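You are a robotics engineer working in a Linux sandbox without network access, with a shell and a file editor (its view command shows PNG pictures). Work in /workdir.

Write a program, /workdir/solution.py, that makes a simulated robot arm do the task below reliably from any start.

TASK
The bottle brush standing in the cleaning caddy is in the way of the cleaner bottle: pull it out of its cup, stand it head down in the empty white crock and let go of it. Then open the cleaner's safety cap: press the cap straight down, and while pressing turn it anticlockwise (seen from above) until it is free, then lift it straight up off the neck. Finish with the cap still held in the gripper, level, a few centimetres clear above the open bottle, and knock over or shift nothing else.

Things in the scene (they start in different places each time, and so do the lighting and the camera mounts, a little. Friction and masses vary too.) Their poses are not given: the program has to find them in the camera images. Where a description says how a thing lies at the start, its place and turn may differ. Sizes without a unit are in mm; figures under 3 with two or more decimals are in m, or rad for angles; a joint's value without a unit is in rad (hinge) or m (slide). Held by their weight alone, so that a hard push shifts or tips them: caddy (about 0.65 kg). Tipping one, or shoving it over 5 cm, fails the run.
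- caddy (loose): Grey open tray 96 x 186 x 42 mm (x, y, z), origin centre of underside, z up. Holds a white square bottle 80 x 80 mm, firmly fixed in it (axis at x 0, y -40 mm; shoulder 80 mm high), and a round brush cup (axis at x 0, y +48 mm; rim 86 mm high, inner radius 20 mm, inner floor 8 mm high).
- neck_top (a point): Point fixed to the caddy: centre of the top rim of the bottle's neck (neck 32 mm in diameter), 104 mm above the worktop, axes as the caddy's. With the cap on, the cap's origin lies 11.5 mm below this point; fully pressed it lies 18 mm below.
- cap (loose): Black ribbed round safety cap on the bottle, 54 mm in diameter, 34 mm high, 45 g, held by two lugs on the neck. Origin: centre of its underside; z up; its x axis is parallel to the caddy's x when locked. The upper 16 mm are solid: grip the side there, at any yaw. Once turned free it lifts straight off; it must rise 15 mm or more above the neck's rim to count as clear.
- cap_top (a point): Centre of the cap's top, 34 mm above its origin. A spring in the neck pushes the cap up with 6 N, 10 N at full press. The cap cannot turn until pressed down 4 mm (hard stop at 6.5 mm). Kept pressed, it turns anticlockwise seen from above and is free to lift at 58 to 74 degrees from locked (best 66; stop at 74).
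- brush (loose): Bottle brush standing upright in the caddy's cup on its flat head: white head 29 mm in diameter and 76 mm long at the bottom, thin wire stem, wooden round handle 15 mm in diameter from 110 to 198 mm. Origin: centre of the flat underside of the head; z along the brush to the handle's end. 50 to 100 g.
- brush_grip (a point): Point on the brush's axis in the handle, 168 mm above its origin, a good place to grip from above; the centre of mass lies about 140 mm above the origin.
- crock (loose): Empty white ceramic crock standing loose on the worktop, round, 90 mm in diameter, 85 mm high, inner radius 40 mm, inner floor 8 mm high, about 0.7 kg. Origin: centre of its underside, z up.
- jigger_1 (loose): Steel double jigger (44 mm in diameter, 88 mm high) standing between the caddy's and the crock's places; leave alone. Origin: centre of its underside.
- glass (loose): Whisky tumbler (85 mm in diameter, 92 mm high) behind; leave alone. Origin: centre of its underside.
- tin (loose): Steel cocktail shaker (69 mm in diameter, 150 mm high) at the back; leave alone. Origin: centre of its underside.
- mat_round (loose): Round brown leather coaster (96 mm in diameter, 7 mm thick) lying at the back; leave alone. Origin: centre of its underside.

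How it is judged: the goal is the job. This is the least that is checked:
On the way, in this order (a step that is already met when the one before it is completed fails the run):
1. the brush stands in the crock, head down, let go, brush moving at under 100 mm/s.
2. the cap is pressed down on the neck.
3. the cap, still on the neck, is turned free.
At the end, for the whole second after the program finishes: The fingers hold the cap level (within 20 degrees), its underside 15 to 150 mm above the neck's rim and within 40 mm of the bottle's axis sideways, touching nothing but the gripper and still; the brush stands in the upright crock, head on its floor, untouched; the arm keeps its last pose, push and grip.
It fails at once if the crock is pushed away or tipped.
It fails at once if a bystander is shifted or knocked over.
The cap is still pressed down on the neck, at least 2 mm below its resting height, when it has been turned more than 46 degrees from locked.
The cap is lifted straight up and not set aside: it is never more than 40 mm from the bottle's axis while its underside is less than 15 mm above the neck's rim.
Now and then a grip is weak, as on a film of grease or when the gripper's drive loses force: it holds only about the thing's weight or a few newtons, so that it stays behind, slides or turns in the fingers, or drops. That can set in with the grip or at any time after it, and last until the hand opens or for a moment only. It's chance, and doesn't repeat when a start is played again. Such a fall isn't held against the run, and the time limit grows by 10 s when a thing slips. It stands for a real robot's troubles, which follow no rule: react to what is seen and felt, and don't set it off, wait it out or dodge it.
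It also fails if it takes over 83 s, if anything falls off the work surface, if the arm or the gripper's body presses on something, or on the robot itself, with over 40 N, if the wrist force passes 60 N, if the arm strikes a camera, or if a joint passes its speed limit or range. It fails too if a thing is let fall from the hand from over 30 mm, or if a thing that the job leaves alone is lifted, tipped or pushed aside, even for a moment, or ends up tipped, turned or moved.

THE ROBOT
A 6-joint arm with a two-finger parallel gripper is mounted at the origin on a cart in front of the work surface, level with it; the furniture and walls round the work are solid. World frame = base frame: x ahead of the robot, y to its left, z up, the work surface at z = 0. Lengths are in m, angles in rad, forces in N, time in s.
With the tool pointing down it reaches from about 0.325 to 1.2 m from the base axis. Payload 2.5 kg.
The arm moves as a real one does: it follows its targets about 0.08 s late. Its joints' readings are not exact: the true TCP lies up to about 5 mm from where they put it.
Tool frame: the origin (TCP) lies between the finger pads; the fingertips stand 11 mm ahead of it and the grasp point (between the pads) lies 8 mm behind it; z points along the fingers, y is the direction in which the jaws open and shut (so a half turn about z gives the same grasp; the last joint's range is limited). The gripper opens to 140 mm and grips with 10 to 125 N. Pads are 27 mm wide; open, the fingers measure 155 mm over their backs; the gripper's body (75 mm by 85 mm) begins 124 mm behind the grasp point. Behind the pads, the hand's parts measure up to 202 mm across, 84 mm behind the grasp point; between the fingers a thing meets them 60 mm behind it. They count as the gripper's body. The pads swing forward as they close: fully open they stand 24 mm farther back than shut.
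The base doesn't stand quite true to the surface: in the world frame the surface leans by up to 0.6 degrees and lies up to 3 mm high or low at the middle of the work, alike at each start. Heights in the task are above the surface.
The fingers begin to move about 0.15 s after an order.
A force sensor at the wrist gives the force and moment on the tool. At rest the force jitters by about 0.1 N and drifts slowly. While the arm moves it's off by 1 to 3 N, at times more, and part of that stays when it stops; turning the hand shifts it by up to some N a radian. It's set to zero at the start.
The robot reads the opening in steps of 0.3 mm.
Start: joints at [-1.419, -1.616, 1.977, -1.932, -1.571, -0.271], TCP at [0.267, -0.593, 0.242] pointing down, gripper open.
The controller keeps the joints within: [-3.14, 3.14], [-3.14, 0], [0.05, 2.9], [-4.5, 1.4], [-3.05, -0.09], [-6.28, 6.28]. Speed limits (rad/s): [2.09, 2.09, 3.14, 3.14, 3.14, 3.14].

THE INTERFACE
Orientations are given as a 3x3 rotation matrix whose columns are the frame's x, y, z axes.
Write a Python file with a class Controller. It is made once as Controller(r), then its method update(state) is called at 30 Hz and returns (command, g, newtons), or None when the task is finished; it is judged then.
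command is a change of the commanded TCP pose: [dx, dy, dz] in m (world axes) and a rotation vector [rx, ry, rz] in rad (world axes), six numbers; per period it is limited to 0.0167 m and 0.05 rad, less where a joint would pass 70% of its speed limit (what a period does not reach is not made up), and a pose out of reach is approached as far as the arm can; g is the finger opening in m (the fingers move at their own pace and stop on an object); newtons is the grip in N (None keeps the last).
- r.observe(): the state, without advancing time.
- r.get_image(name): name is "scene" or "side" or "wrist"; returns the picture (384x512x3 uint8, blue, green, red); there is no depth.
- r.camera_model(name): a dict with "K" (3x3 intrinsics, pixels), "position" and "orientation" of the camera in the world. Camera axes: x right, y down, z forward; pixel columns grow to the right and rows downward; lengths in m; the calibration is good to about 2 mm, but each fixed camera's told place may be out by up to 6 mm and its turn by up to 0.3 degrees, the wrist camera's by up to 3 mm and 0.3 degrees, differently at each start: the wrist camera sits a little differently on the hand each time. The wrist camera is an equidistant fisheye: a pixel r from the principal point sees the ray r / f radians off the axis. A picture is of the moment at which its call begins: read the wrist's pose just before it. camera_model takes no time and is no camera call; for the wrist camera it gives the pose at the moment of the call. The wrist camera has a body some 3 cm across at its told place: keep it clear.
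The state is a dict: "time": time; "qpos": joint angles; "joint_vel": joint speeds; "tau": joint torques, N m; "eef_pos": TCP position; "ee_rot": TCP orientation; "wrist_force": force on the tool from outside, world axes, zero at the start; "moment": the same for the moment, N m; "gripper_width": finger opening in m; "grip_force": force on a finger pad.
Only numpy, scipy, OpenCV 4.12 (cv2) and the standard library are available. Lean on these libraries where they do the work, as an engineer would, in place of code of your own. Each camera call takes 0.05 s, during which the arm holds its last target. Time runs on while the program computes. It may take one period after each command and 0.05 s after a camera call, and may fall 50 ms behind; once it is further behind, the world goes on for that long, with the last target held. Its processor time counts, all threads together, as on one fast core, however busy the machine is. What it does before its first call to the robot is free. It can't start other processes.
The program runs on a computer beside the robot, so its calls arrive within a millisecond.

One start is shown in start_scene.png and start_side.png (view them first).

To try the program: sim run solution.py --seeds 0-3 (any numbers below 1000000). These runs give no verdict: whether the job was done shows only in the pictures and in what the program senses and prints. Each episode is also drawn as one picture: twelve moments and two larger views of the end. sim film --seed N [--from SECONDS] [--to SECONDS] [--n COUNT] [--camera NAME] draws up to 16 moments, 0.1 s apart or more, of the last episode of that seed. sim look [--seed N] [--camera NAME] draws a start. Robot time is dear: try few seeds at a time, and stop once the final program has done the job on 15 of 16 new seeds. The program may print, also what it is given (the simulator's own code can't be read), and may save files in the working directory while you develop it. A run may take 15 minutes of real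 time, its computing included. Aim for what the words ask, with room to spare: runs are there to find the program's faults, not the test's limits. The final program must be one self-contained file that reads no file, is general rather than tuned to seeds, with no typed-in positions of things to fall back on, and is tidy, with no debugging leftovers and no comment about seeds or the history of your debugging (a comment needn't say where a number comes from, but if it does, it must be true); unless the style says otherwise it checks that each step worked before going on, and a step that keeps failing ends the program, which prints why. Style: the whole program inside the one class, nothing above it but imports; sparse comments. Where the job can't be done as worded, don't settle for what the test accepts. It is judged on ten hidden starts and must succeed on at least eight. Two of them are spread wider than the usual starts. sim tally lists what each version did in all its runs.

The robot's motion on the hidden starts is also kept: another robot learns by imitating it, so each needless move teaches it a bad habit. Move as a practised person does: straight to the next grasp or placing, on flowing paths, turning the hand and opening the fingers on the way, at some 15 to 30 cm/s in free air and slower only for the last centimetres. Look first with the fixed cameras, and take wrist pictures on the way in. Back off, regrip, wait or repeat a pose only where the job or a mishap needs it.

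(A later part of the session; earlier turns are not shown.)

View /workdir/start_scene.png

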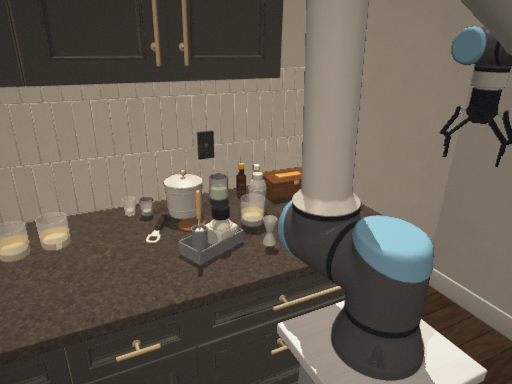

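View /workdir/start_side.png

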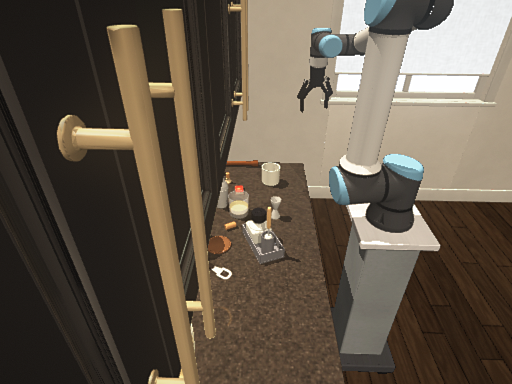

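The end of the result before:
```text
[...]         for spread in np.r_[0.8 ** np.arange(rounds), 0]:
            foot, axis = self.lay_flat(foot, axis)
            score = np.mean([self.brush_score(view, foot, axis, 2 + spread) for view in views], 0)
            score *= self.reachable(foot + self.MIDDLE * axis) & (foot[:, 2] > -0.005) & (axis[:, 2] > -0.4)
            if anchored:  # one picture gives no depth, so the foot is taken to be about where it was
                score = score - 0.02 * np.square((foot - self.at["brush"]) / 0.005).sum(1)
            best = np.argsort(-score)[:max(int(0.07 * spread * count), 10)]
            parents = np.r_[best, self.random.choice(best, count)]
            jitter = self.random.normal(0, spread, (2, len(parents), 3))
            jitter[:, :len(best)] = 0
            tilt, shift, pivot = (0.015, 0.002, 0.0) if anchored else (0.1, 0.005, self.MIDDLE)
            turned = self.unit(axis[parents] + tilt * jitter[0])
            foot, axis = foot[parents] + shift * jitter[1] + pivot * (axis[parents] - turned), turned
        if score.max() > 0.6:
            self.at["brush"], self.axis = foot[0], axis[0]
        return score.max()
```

View /workdir/pics/part_1_312.png

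```bash
cd /workdir; sed -n 290,655p solution.py; cat wrap.py; cat sh.py
```

```bash
cd /workdir; sim film --seed 301 --from 9.3 --to 14.5 --n 6 --camera scene
```

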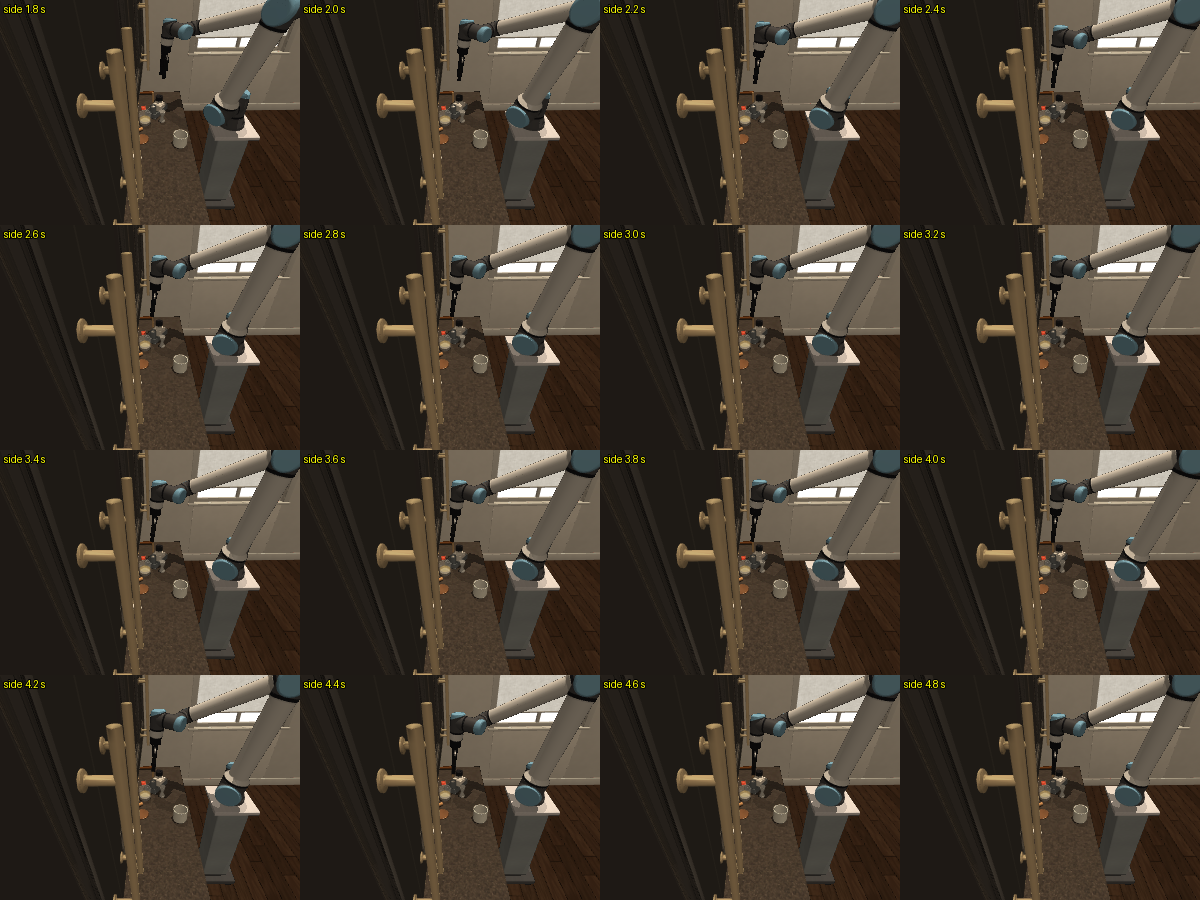

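```text
                    continue
            event = yield from self.lift_cap(rest, before)
            if not event:
                return
            self.note(f"the cap was not lifted clear: {event}")
            sure = event != "caught"
        raise RuntimeError("the cap could not be taken off")

    def reach_cap(self, to_turn, first):
        """Puts the fingers round the cap, wound back by the turn to come, and starts them closing."""
        grip = self.at["cap"] + self.CAP_GRIP * self.UP
        angles = self.facing(grip + [0.01, 0, 0], 0.32) + [0, 0, self.FREE_TURN / 2 - to_turn]
        self.opening = 0.09
        if first:
            self.expect("cap", self.at["cap"], np.sqrt(np.diag(self.cov["cap"])) + [0.002, 0.002, 0])
            corners = [np.r_[self.pos[:2], max(self.pos[2] + 0.01, 0.24)], grip + 0.095 * self.UP, grip]
            event = yield from self.glide(corners, angles, turn=(0.12, 0.8), aim=lambda: self.at["cap"],
                                          shots=(0.17, 0.085, 0.04), inspect=lambda view: self.track(view, "cap"))
        else:
            yield from self.wait(4)
            self.expect("cap", self.at["cap"], [0.004, 0.004, 0.0005])
            self.track(self.look(), "cap")
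            grip = self.at["cap"] + self.CAP_GRIP * self.UP
            event = "cap" in self.seen and (yield from self.glide([grip], angles, speed=0.1))
        if event:
            raise RuntimeError("the hand met something on its way to the cap")
        if "cap" not in self.seen:
            raise RuntimeError("the cap is not to be seen on the bottle")
        self.opening = 0.0
        yield from self.wait(4)

    def press_cap(self, rest, quick):
        """Presses to the hard stop, where the force jumps above the spring's 10 N."""
        top = self.pos[2]
        while (depth := top - self.pos[2]) < 0.013:
            yield self.step(self.pos - (0.0006 if depth < quick else 0.0003) * self.UP)
            force = self.state["wrist_force"][2] - rest
            if force > 13.5:
                yield self.step(np.r_[self.pos[:2], self.state["eef_pos"][2]])
                yield from self.wait(3)
                return True
            if depth > 0.006 and force < 3.0:
                break
        return False

    def turn_cap(self, angle, rate):
        """Turns about the vertical; returns the angle made and what, if anything, cut it short."""
        start, count = self.angles, int(abs(angle) / rate / self.DT) + 6
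        forces, twists = [self.state["wrist_force"][2]], [self.twist()]
        for f in np.arange(1, count + 4) / count:
            yield self.step(angles=start + [0, 0, angle * self.ease(f)])
            forces.append(self.state["wrist_force"][2])
            twists.append(self.twist())
            event = None
            if max(forces[-2:]) < min(forces[:4]) - 3.0:
                event = "slip"
            elif angle > 0 and max(twists[-5:]) - twists[-1] > 0.16:
                event = "stop"
            if event:
                yaw = self.attitude(self.state["ee_rot"])[2]
                yield self.step(angles=np.r_[start[:2], yaw])
                return yaw - start[2], event
        return angle, None

    def twist(self):
        return -np.dot(self.state["moment"], np.array(self.state["ee_rot"])[:, 2])

    def lift_cap(self, rest, before):
        """Lifts straight up to 30 mm above the rim; returns what went wrong, if anything."""
        def watch():
            if not self.holds(0.054):
                return "lost"
            if self.state["wrist_force"][2] < rest - 4.0:
                return "caught"

        grip = np.r_[self.pos[:2], self.at["cap"][2] + self.CAP_GRIP]
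        event = yield from self.glide([grip + 0.007 * self.UP], speed=0.04, arrive=0.04, limit=25.0, watch=watch)
        event = event or (yield from self.glide([grip + 0.042 * self.UP], speed=0.1, watch=watch))
        if not event:
            yield from self.wait(5)
            after = self.cap_in_hand(self.look())
            slid = before is not None and (after is None or np.linalg.norm(after - before) > 2.5)
            event = watch() or ("sliding" if slid or not self.firm() else None)
        if event == "caught":
            yield from self.glide([grip], speed=0.04)
        elif event == "sliding":
            yield from self.glide([grip + 0.004 * self.UP], speed=0.08, limit=4.0,
                                  watch=lambda: not self.holds(0.054))
        return event

    # Grasp geometry

    def unit(self, v):
        return v / (np.linalg.norm(v, axis=-1, keepdims=True) + 1e-12)

    def matrix(self, angles):
        return Rotation.from_euler("xyz", angles).as_matrix()

    def attitude(self, matrix):
        """Euler angles, with the yaw wound so that the last joint stays within its range."""
        angles = Rotation.from_matrix(matrix).as_euler("xyz")
        return (angles - [0, -np.pi, -5.6]) % (2 * np.pi) + [0, -np.pi, -5.6]

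    def overreach(self, points):
        return points[..., 0] - np.interp(points[..., 1], *self.HEADROOM)

    def facing(self, points, lever=0.26):
        """The working attitude, leaning towards the robot as far as the cabinet demands there."""
        return np.array([np.pi, np.arcsin(np.clip(np.max(self.overreach(points)) / lever, 0, 0.4)), -np.pi])

    def round_base(self, goal):
        """Corners to the goal that bow outwards if the straight line passes close to the base."""
        line = np.linspace(self.pos, goal, 11)[2:-2]
        radius = np.hypot(line[:, 0], line[:, 1])
        if radius.min() > 0.41 or np.linalg.norm(goal - self.pos) < 0.6:
            return [goal]
        scale = 0.43 / radius.min()
        return [line[radius.argmin()] * [scale, scale, 1], goal]

    def awkwardness(self, pos, R):
        """How far the wrist's parts reach into the cabinet, the things on the worktop or the base."""
        tool = R[:, :, 2]
        wrist = pos - 0.348 * tool
        radius = np.hypot(wrist[:, 0], wrist[:, 1])
        plane = np.arctan2(wrist[:, 1], wrist[:, 0]) - np.arcsin(np.minimum(0.174 / radius, 1))
        across = np.c_[-np.sin(plane), np.cos(plane), 0 * plane]
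        link = np.cross(across, tool)
        bend = np.linalg.norm(link, axis=1)
        knuckle = wrist + 0.12 * self.unit(link)
        camera = pos + R @ [0.081, 0.015, -0.212]
        parts = np.stack([camera, pos - 0.23 * tool, wrist, knuckle, knuckle - 0.135 * across + [0.01, 0, 0]])
        cabinet = np.minimum(self.overreach(parts) - 0.015, parts[..., 2] - 0.41)
        faults = [cabinet.max(0), 0.19 - parts[..., 2].min(0), 0.3 - radius, 0.3 - bend]
        return np.clip(faults, 0, None).sum(0)

    def plan_placing(self, lean):
        """The attitude, and its cost, in which a brush held at this lean stands over the crock."""
        options = np.array([[np.pi, lean, yaw] for yaw in -np.pi + np.radians(np.arange(-130, 140, 10))])
        cost = 0.004 * np.abs(options[:, 2] + np.pi)
        if not -0.02 < lean < 0.45:
            stood = self.at["crock"] + (self.FLOOR + self.BRUSH_GRIP) * self.UP
            cost += self.awkwardness(stood, self.matrix(options))
            start = np.r_[self.TURNING_X, stood[1:]]
            for f in (0.4, 0.7, 1.0):
                place = start + f * (stood - start) + self.CARRY * self.UP
                cost += self.awkwardness(place, self.matrix(options * [1, f, 1]))
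        return options[cost.argmin()], cost.min()

    def plan_grasp(self, grip):
        """An attitude for a fallen or leaning brush from which it can also be stood up."""
        tilt, heading = np.meshgrid(np.radians([5, 15, 25]), np.radians(np.arange(0, 360, 15)))
        tool = -np.stack([np.tan(tilt) * np.cos(heading), np.tan(tilt) * np.sin(heading), 1 + 0 * tilt], -1)
        tool = np.tile((tool * np.cos(tilt)[..., None]).reshape(-1, 3), (2, 1))
        jaw = self.unit(np.cross(tool, self.axis)) * np.repeat([1, -1], tilt.size)[:, None]
        R = np.stack([np.cross(jaw, tool), jaw, tool], -1)
        lean = np.arctan2(-R[:, :, 0] @ self.axis, -tool @ self.axis)
        leans = np.radians(np.arange(-120, 121, 10))
        fault = np.interp(lean, leans, [self.plan_placing(a)[1] for a in leans])
        fault += sum(self.awkwardness(p, R) for p in (grip, grip + 0.11 * self.UP, grip - 0.12 * tool))
        cost = fault + 0.01 * np.abs(lean) + 0.03 * (1 + tool[:, 2])
        cost += np.abs(jaw[:, 2]) * (0.15 if grip[2] < 0.04 else 0.01)
        if fault[cost.argmin()] > 0.04:
            raise RuntimeError("the brush lies where the hand cannot safely pick it up")
        return self.attitude(R[cost.argmin()])

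    def brush_in_hand(self, slide=0.0, swing=0.0):
        """The held brush's foot and axis in the tool frame."""
        lean = self.hold["lean"] + swing
        axis = np.stack([-np.sin(lean), 0 * lean, -np.cos(lean)], -1)
        return self.hold["point"] - np.expand_dims(self.hold["length"] + slide, -1) * axis, axis

    def standing_place(self, angles):
        """Where the hand is when the held brush stands in the middle of the crock."""
        return self.at["crock"] + self.FLOOR * self.UP - self.matrix(angles) @ self.brush_in_hand()[0]

    def head(self):
        return self.state["eef_pos"] + self.state["ee_rot"] @ self.brush_in_hand()[0]

    def over_crock(self):
        return np.linalg.norm(self.head()[:2] - self.at["crock"][:2]) < 0.038

    def holds(self, diameter):
        return -0.007 < self.state["gripper_width"] - diameter < 0.005

    def firm(self):
        return self.state["grip_force"] > self.grip / 2

    # Motion

    def step(self, pos=None, angles=None):
        if angles is not None:
            self.angles = angles
        move = np.zeros(3) if pos is None else pos - self.pos
        turn = (Rotation.from_euler("xyz", self.angles) * self.rot.inv()).as_rotvec()
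        move = move * min(1, 0.016 / (np.linalg.norm(move) + 1e-12))
        turn = turn * min(1, 0.049 / (np.linalg.norm(turn) + 1e-12))
        self.pos, self.velocity = self.pos + move, move / self.DT
        self.rot = Rotation.from_rotvec(turn) * self.rot
        return np.r_[move, turn], self.opening, self.grip

    def wait(self, periods):
        for _ in range(periods):
            yield self.step()

    def settle(self):
        """Comes to rest and takes up any motion that the arm's own limits cut off."""
        yield from self.wait(7)
        self.pos = np.array(self.state["eef_pos"])
        self.rot = Rotation.from_matrix(self.state["ee_rot"])

    def close(self, newtons, diameter):
        """Closes the fingers; tells whether they stopped firmly on a thing of this size."""
        self.opening, self.grip = 0.0, newtons
        widths = []
        while len(widths) < 9 or widths[-5] - widths[-1] > 0.0005:
            yield self.step()
            widths.append(self.state["gripper_width"])
            if len(widths) > 1 and widths[-2] - widths[-1] < 0.0005 and self.firm():
                break
        return self.firm() and self.holds(diameter)

    def release(self, opening):
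        self.opening = opening
        enough = min(self.state["gripper_width"] + 0.015, opening - 0.002)
        for _ in range(20):
            yield self.step()
            if self.state["gripper_width"] > enough:
                return

    def touch(self, depth):
        """Creeps down until something bears on the hand, then takes the load off again."""
        bottom, forces = self.pos[2] - depth, []
        while self.pos[2] > bottom:
            yield self.step(self.pos - 0.0005 * self.UP)
            forces.append(self.state["wrist_force"][2])
            if forces[-1] > np.median(forces[-12:]) + 3.0:
                yield self.step(np.r_[self.pos[:2], self.state["eef_pos"][2] + 0.0001])
                return

    def ease(self, f):
        """Rises from 0 to 1 at a steady rate, with smooth ramps over the first and last fifth."""
        f = np.clip(f, 0, 1)
        return (f - 0.1 + (max(0.2 - f, 0) ** 2 - max(f - 0.8, 0) ** 2) / 0.4) / 0.8

    def path(self, corners, radius=0.06):
        """A polyline from here through the corners, which are rounded off."""
        points = [self.pos]
        for corner in corners[:-1]:
            if np.linalg.norm(corner - points[-1]) > 0.003:
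                points.append(corner)
        points = np.array(points + [corners[-1]])
        legs = np.diff(points, axis=0)
        size = np.linalg.norm(legs, axis=1) + 1e-9
        share = np.full(len(legs), 0.5)
        share[[0, -1]] = 0.9
        cut = legs * np.minimum(radius / size, share)[:, None]
        t = np.linspace(0, 1, 24)[:, None]
        bends = [c - (1 - t) ** 2 * a + t ** 2 * b for c, a, b in zip(points[1:], cut, cut[1:])]
        points = np.vstack([points[:1], *bends, points[-1:]])
        return points, np.r_[0, np.cumsum(np.linalg.norm(np.diff(points, axis=0), axis=1) + 1e-6)]

    def glide(self, corners, angles=None, speed=0.28, arrive=0.0, radius=0.06, turn=(0.0, 0.8),
              aim=None, shots=(), inspect=None, watch=None, limit=12.0):
        """Follows a path, shifting it along with the point that `aim` gives.

        A wrist picture goes to `inspect` at each distance to go in `shots`; `watch` is asked every
        period. The move ends early, returning the reason, if either gives one or something resists.
        """
        points, along = self.path(corners, radius)
        total, start = along[-1], self.angles
        sweep = np.zeros(3) if angles is None else angles - start
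        turning = 1.12 * (turn[1] - turn[0]) * total / (np.linalg.norm(sweep) + 1e-9)
        planned, shift = aim and aim(), np.zeros(3)
        force = np.array(self.state["wrist_force"])
        done, v = 0.0, max(self.velocity @ (points[1] - points[0]) / along[1], 0.0)
        while done < total:
            strain = np.max(np.abs(self.state["joint_vel"]) / self.JOINT_SPEED)
            v = min(v * 0.92 if strain > 0.55 else v + 0.8 * self.DT, speed,
                    turning if done < turn[1] * total else max(turning, 0.03) + 2 * (done - turn[1] * total),
                    np.sqrt(0.5 * (total - done) + max(arrive, 0.01) ** 2))
            done = min(total, done + v * self.DT)
            if aim:
                shift += np.clip(0.3 * (aim() - planned - shift), -0.002, 0.002)
            pos = shift + [np.interp(done, along, c) for c in points.T]
            yield self.step(pos, start + sweep * self.ease((done / total - turn[0]) / (turn[1] - turn[0])))
            event = watch and watch()
            if (force - self.state["wrist_force"]) @ self.unit(self.velocity) > limit:
                yield self.step(np.array(self.state["eef_pos"]))
                return "bump"
            force += 0.15 * (self.state["wrist_force"] - force)
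            if not event and any(total - done < s for s in shots):
                shots = [s for s in shots if s < total - done - 0.02]
                event = inspect(self.look())
            if event:
                return event

    # Cameras

    def look(self, name="wrist"):
        state, model = self.r.observe(), self.r.camera_model(name)
        blue, green, red = cv2.split(self.r.get_image(name).astype(np.float32) + 4)
        hand, fisheye = np.array(state["ee_rot"]), name == "wrist"
        view = dict(K=np.array(model["K"]), R=np.array(model["orientation"]), fisheye=fisheye,
                    eye=model["position"] + fisheye * hand @ self.mount,
                    tcp=np.array(state["eef_pos"]), hand=hand, width=state["gripper_width"],
                    light=cv2.sqrt((blue + green + red) / 108), warm=cv2.log(red / blue),
                    wood=(cv2.sqrt(red) + cv2.sqrt(green) - 2 * cv2.sqrt(blue)) / 12)
        spots = self.worktop(0.03, 0.03)
        uv = self.project(view, spots[self.visible(view, spots)] if fisheye else spots)
        view["usual"] = {key: np.median(self.sample(view[key], uv)) if len(uv) else 0.0
                         for key in ("light", "warm", "wood")}
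        return view

    def worktop(self, dx, dy):
        """A grid over the part of the worktop that the arm can serve."""
        return np.stack(np.meshgrid(np.arange(0.33, 0.64, dx), np.arange(-0.45, 0.52, dy), [0.0]), -1).reshape(-1, 3)

    def project(self, view, points):
        c = (points - view["eye"]) @ view["R"]
        off = np.hypot(c[..., 0], c[..., 1]) + 1e-9
        scale = np.arctan2(off, c[..., 2]) / off if view["fisheye"] else 1 / c[..., 2]
        return c[..., :2] * scale[..., None] * np.diag(view["K"])[:2] + view["K"][:2, 2]

    def rays(self, view, uv):
        xy = (uv - view["K"][:2, 2]) / np.diag(view["K"])[:2]
        angle = np.linalg.norm(xy, axis=-1, keepdims=True)
        return np.concatenate([xy * np.sinc(angle / np.pi), np.cos(angle)], -1) @ view["R"].T

    def sample(self, image, uv):
        flat = uv.astype(np.float32).reshape(len(uv), -1, 2)
        values = cv2.remap(image, flat, None, cv2.INTER_LINEAR, borderMode=cv2.BORDER_REPLICATE)
        return values.reshape(uv.shape[:-1])

    def solid(self, profile, foot):
        t = np.linspace(0, 2 * np.pi, 32, endpoint=False)
        ring = np.c_[np.cos(t), np.sin(t), 0 * t]
        return np.vstack([foot + radius * ring + height * self.UP for radius, height in profile])

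    def outline(self, view, solid, count=48):
        """Points on a convex solid's silhouette and their outward normals in the picture."""
        uv = self.project(view, solid)
        hull = cv2.convexHull(uv.astype(np.float32), returnPoints=False).ravel()
        hull = np.r_[hull, hull[0]]
        side = np.diff(uv[hull], axis=0)
        size = np.linalg.norm(side, axis=1)
        along = np.r_[0, np.cumsum(size)]
        at = (np.arange(count) + 0.5) / count * along[-1]
        k = np.searchsorted(along, at) - 1
        points = np.stack([np.interp(at, along, c) for c in solid[hull].T], 1)
        return points, side[k, ::-1] * [1, -1] / size[k, None]

    def fingertip(self, width):
        return 0.011 - 0.024 * (width / 0.14) ** 2

    def visible(self, view, points):
        """Which points lie in the picture, above the fingertips or in the gap between them."""
        u, v = self.project(view, points).T
        tips = np.array([[0.0135, s * view["width"] / 2, self.fingertip(view["width"])] for s in (-1, 1)])
        tips = self.project(view, view["tcp"] + tips @ view["hand"].T)
        between = (u > tips[:, 0].min() + 5) & (u < tips[:, 0].max() - 5) & (v < 300)
        return (u > 6) & (u < 505) & (v > 6) & (between | (v < tips[:, 1].min() - 4))

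    def woodiness(self, view, warm, wood):
        """1 for the handle's pale wood; 0 for what is greyer or much redder."""
        warmer, browner = warm - view["usual"]["warm"], wood - view["usual"]["wood"]
        return np.clip(np.minimum(np.maximum(warmer / 0.18, browner / 0.1), (0.95 - warmer) / 0.25), 0, 1)


import pickle as _pk, os as _os, time as _tm
_Base = Controller
class _R:
    def __init__(s, r, f): s.r, s.f = r, f
    def observe(s): return s.r.observe()
    def camera_model(s, n): return s.r.camera_model(n)
    def get_image(s, n):
        st = s.r.observe(); m = s.r.camera_model(n); im = s.r.get_image(n)
        _pk.dump(('im', n, st, m, im), s.f); s.f.flush(); return im
class Controller(_Base):
    def __init__(s, r):
        fn = '/workdir/logs/%d_%d.pkl' % (_tm.time() % 1e6, _os.getpid()); print('LOG', fn)
        s._f = open(fn, 'wb'); np.set_printoptions(precision=4, suppress=True)
        super().__init__(_R(r, s._f))
    def update(s, st):
        t = _tm.process_time()
        o = super().update(st)
        _pk.dump(('st', st, o, s.pos.copy(), s.rot.as_matrix(), _tm.process_time() - t), s._f); s._f.flush()
        return o
    def measure(s, view, name, foot, reach):
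        o = super().measure(view, name, foot, reach)
        if o[0] is not None and VERB: print('   %.2f %s q%.2f' % (s.state['time'], name, o[2]), ((foot + o[0]) * 1e3).round(1))
        return o
    def survey(s, v):
        super().survey(v); print({k: x.round(3).tolist() for k, x in s.at.items()})
    def touch(s, d):
        z = s.pos[2]; yield from super().touch(d); print('   %.2f touch after %.1f mm' % (s.state['time'], (z - s.pos[2]) * 1e3), 'lean %.1f' % np.degrees(s.angles[1]))
    def press_cap(s, rest, q):
        z = s.pos[2]; o = yield from super().press_cap(rest, q); print('   %.2f press %.1f mm, F %.1f' % (s.state['time'], (z - s.pos[2]) * 1e3, s.state['wrist_force'][2] - rest), o); return o
    def turn_cap(s, a, r):
        o = yield from super().turn_cap(a, r); print('   %.2f turn' % s.state['time'], np.degrees(o[0]).round(1), o[1]); return o
    def cap_in_hand(s, v):
        o = super().cap_in_hand(v); print('   inhand', o); return o
    def brush_moved(s, v):
        o = super().brush_moved(v)
        if o: print('   hold', s.hold)
        return o
    def fit_brush(s, v, *a, **k):
        o = super().fit_brush(v, *a, **k); print('   %.2f fit(%d) %.2f' % (s.state['time'], len(v), o), s.at['brush'], s.axis); return o
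    def plan_grasp(s, g):
        o = super().plan_grasp(g); print('   grasp', g, np.degrees(o).round()); return o
VERB = 0
from u import *
import sys
I,S=log(sys.argv[1]); t0,t1=map(float,sys.argv[2:4]); ev=int(sys.argv[4]) if len(sys.argv)>4 else 1
for st,o,p,R,c in S[::ev]:
  if t0<=st['time']<=t1:
    r=st['ee_rot']; print('%.2f'%st['time'],'p',(st['eef_pos']*1e3).round(1),'cz %.1f'%(p[2]*1e3),'yaw %.1f'%(np.degrees(np.arctan2(-r[0,1]*-1,r[1,1]*-1))%360),'F',st['wrist_force'].round(1),'M',st['moment'].round(2),'w %.1f g %.0f'%(st['gripper_width']*1e3,st['grip_force']))
```

```text
picture: /workdir/pics/part_2_301.png
```

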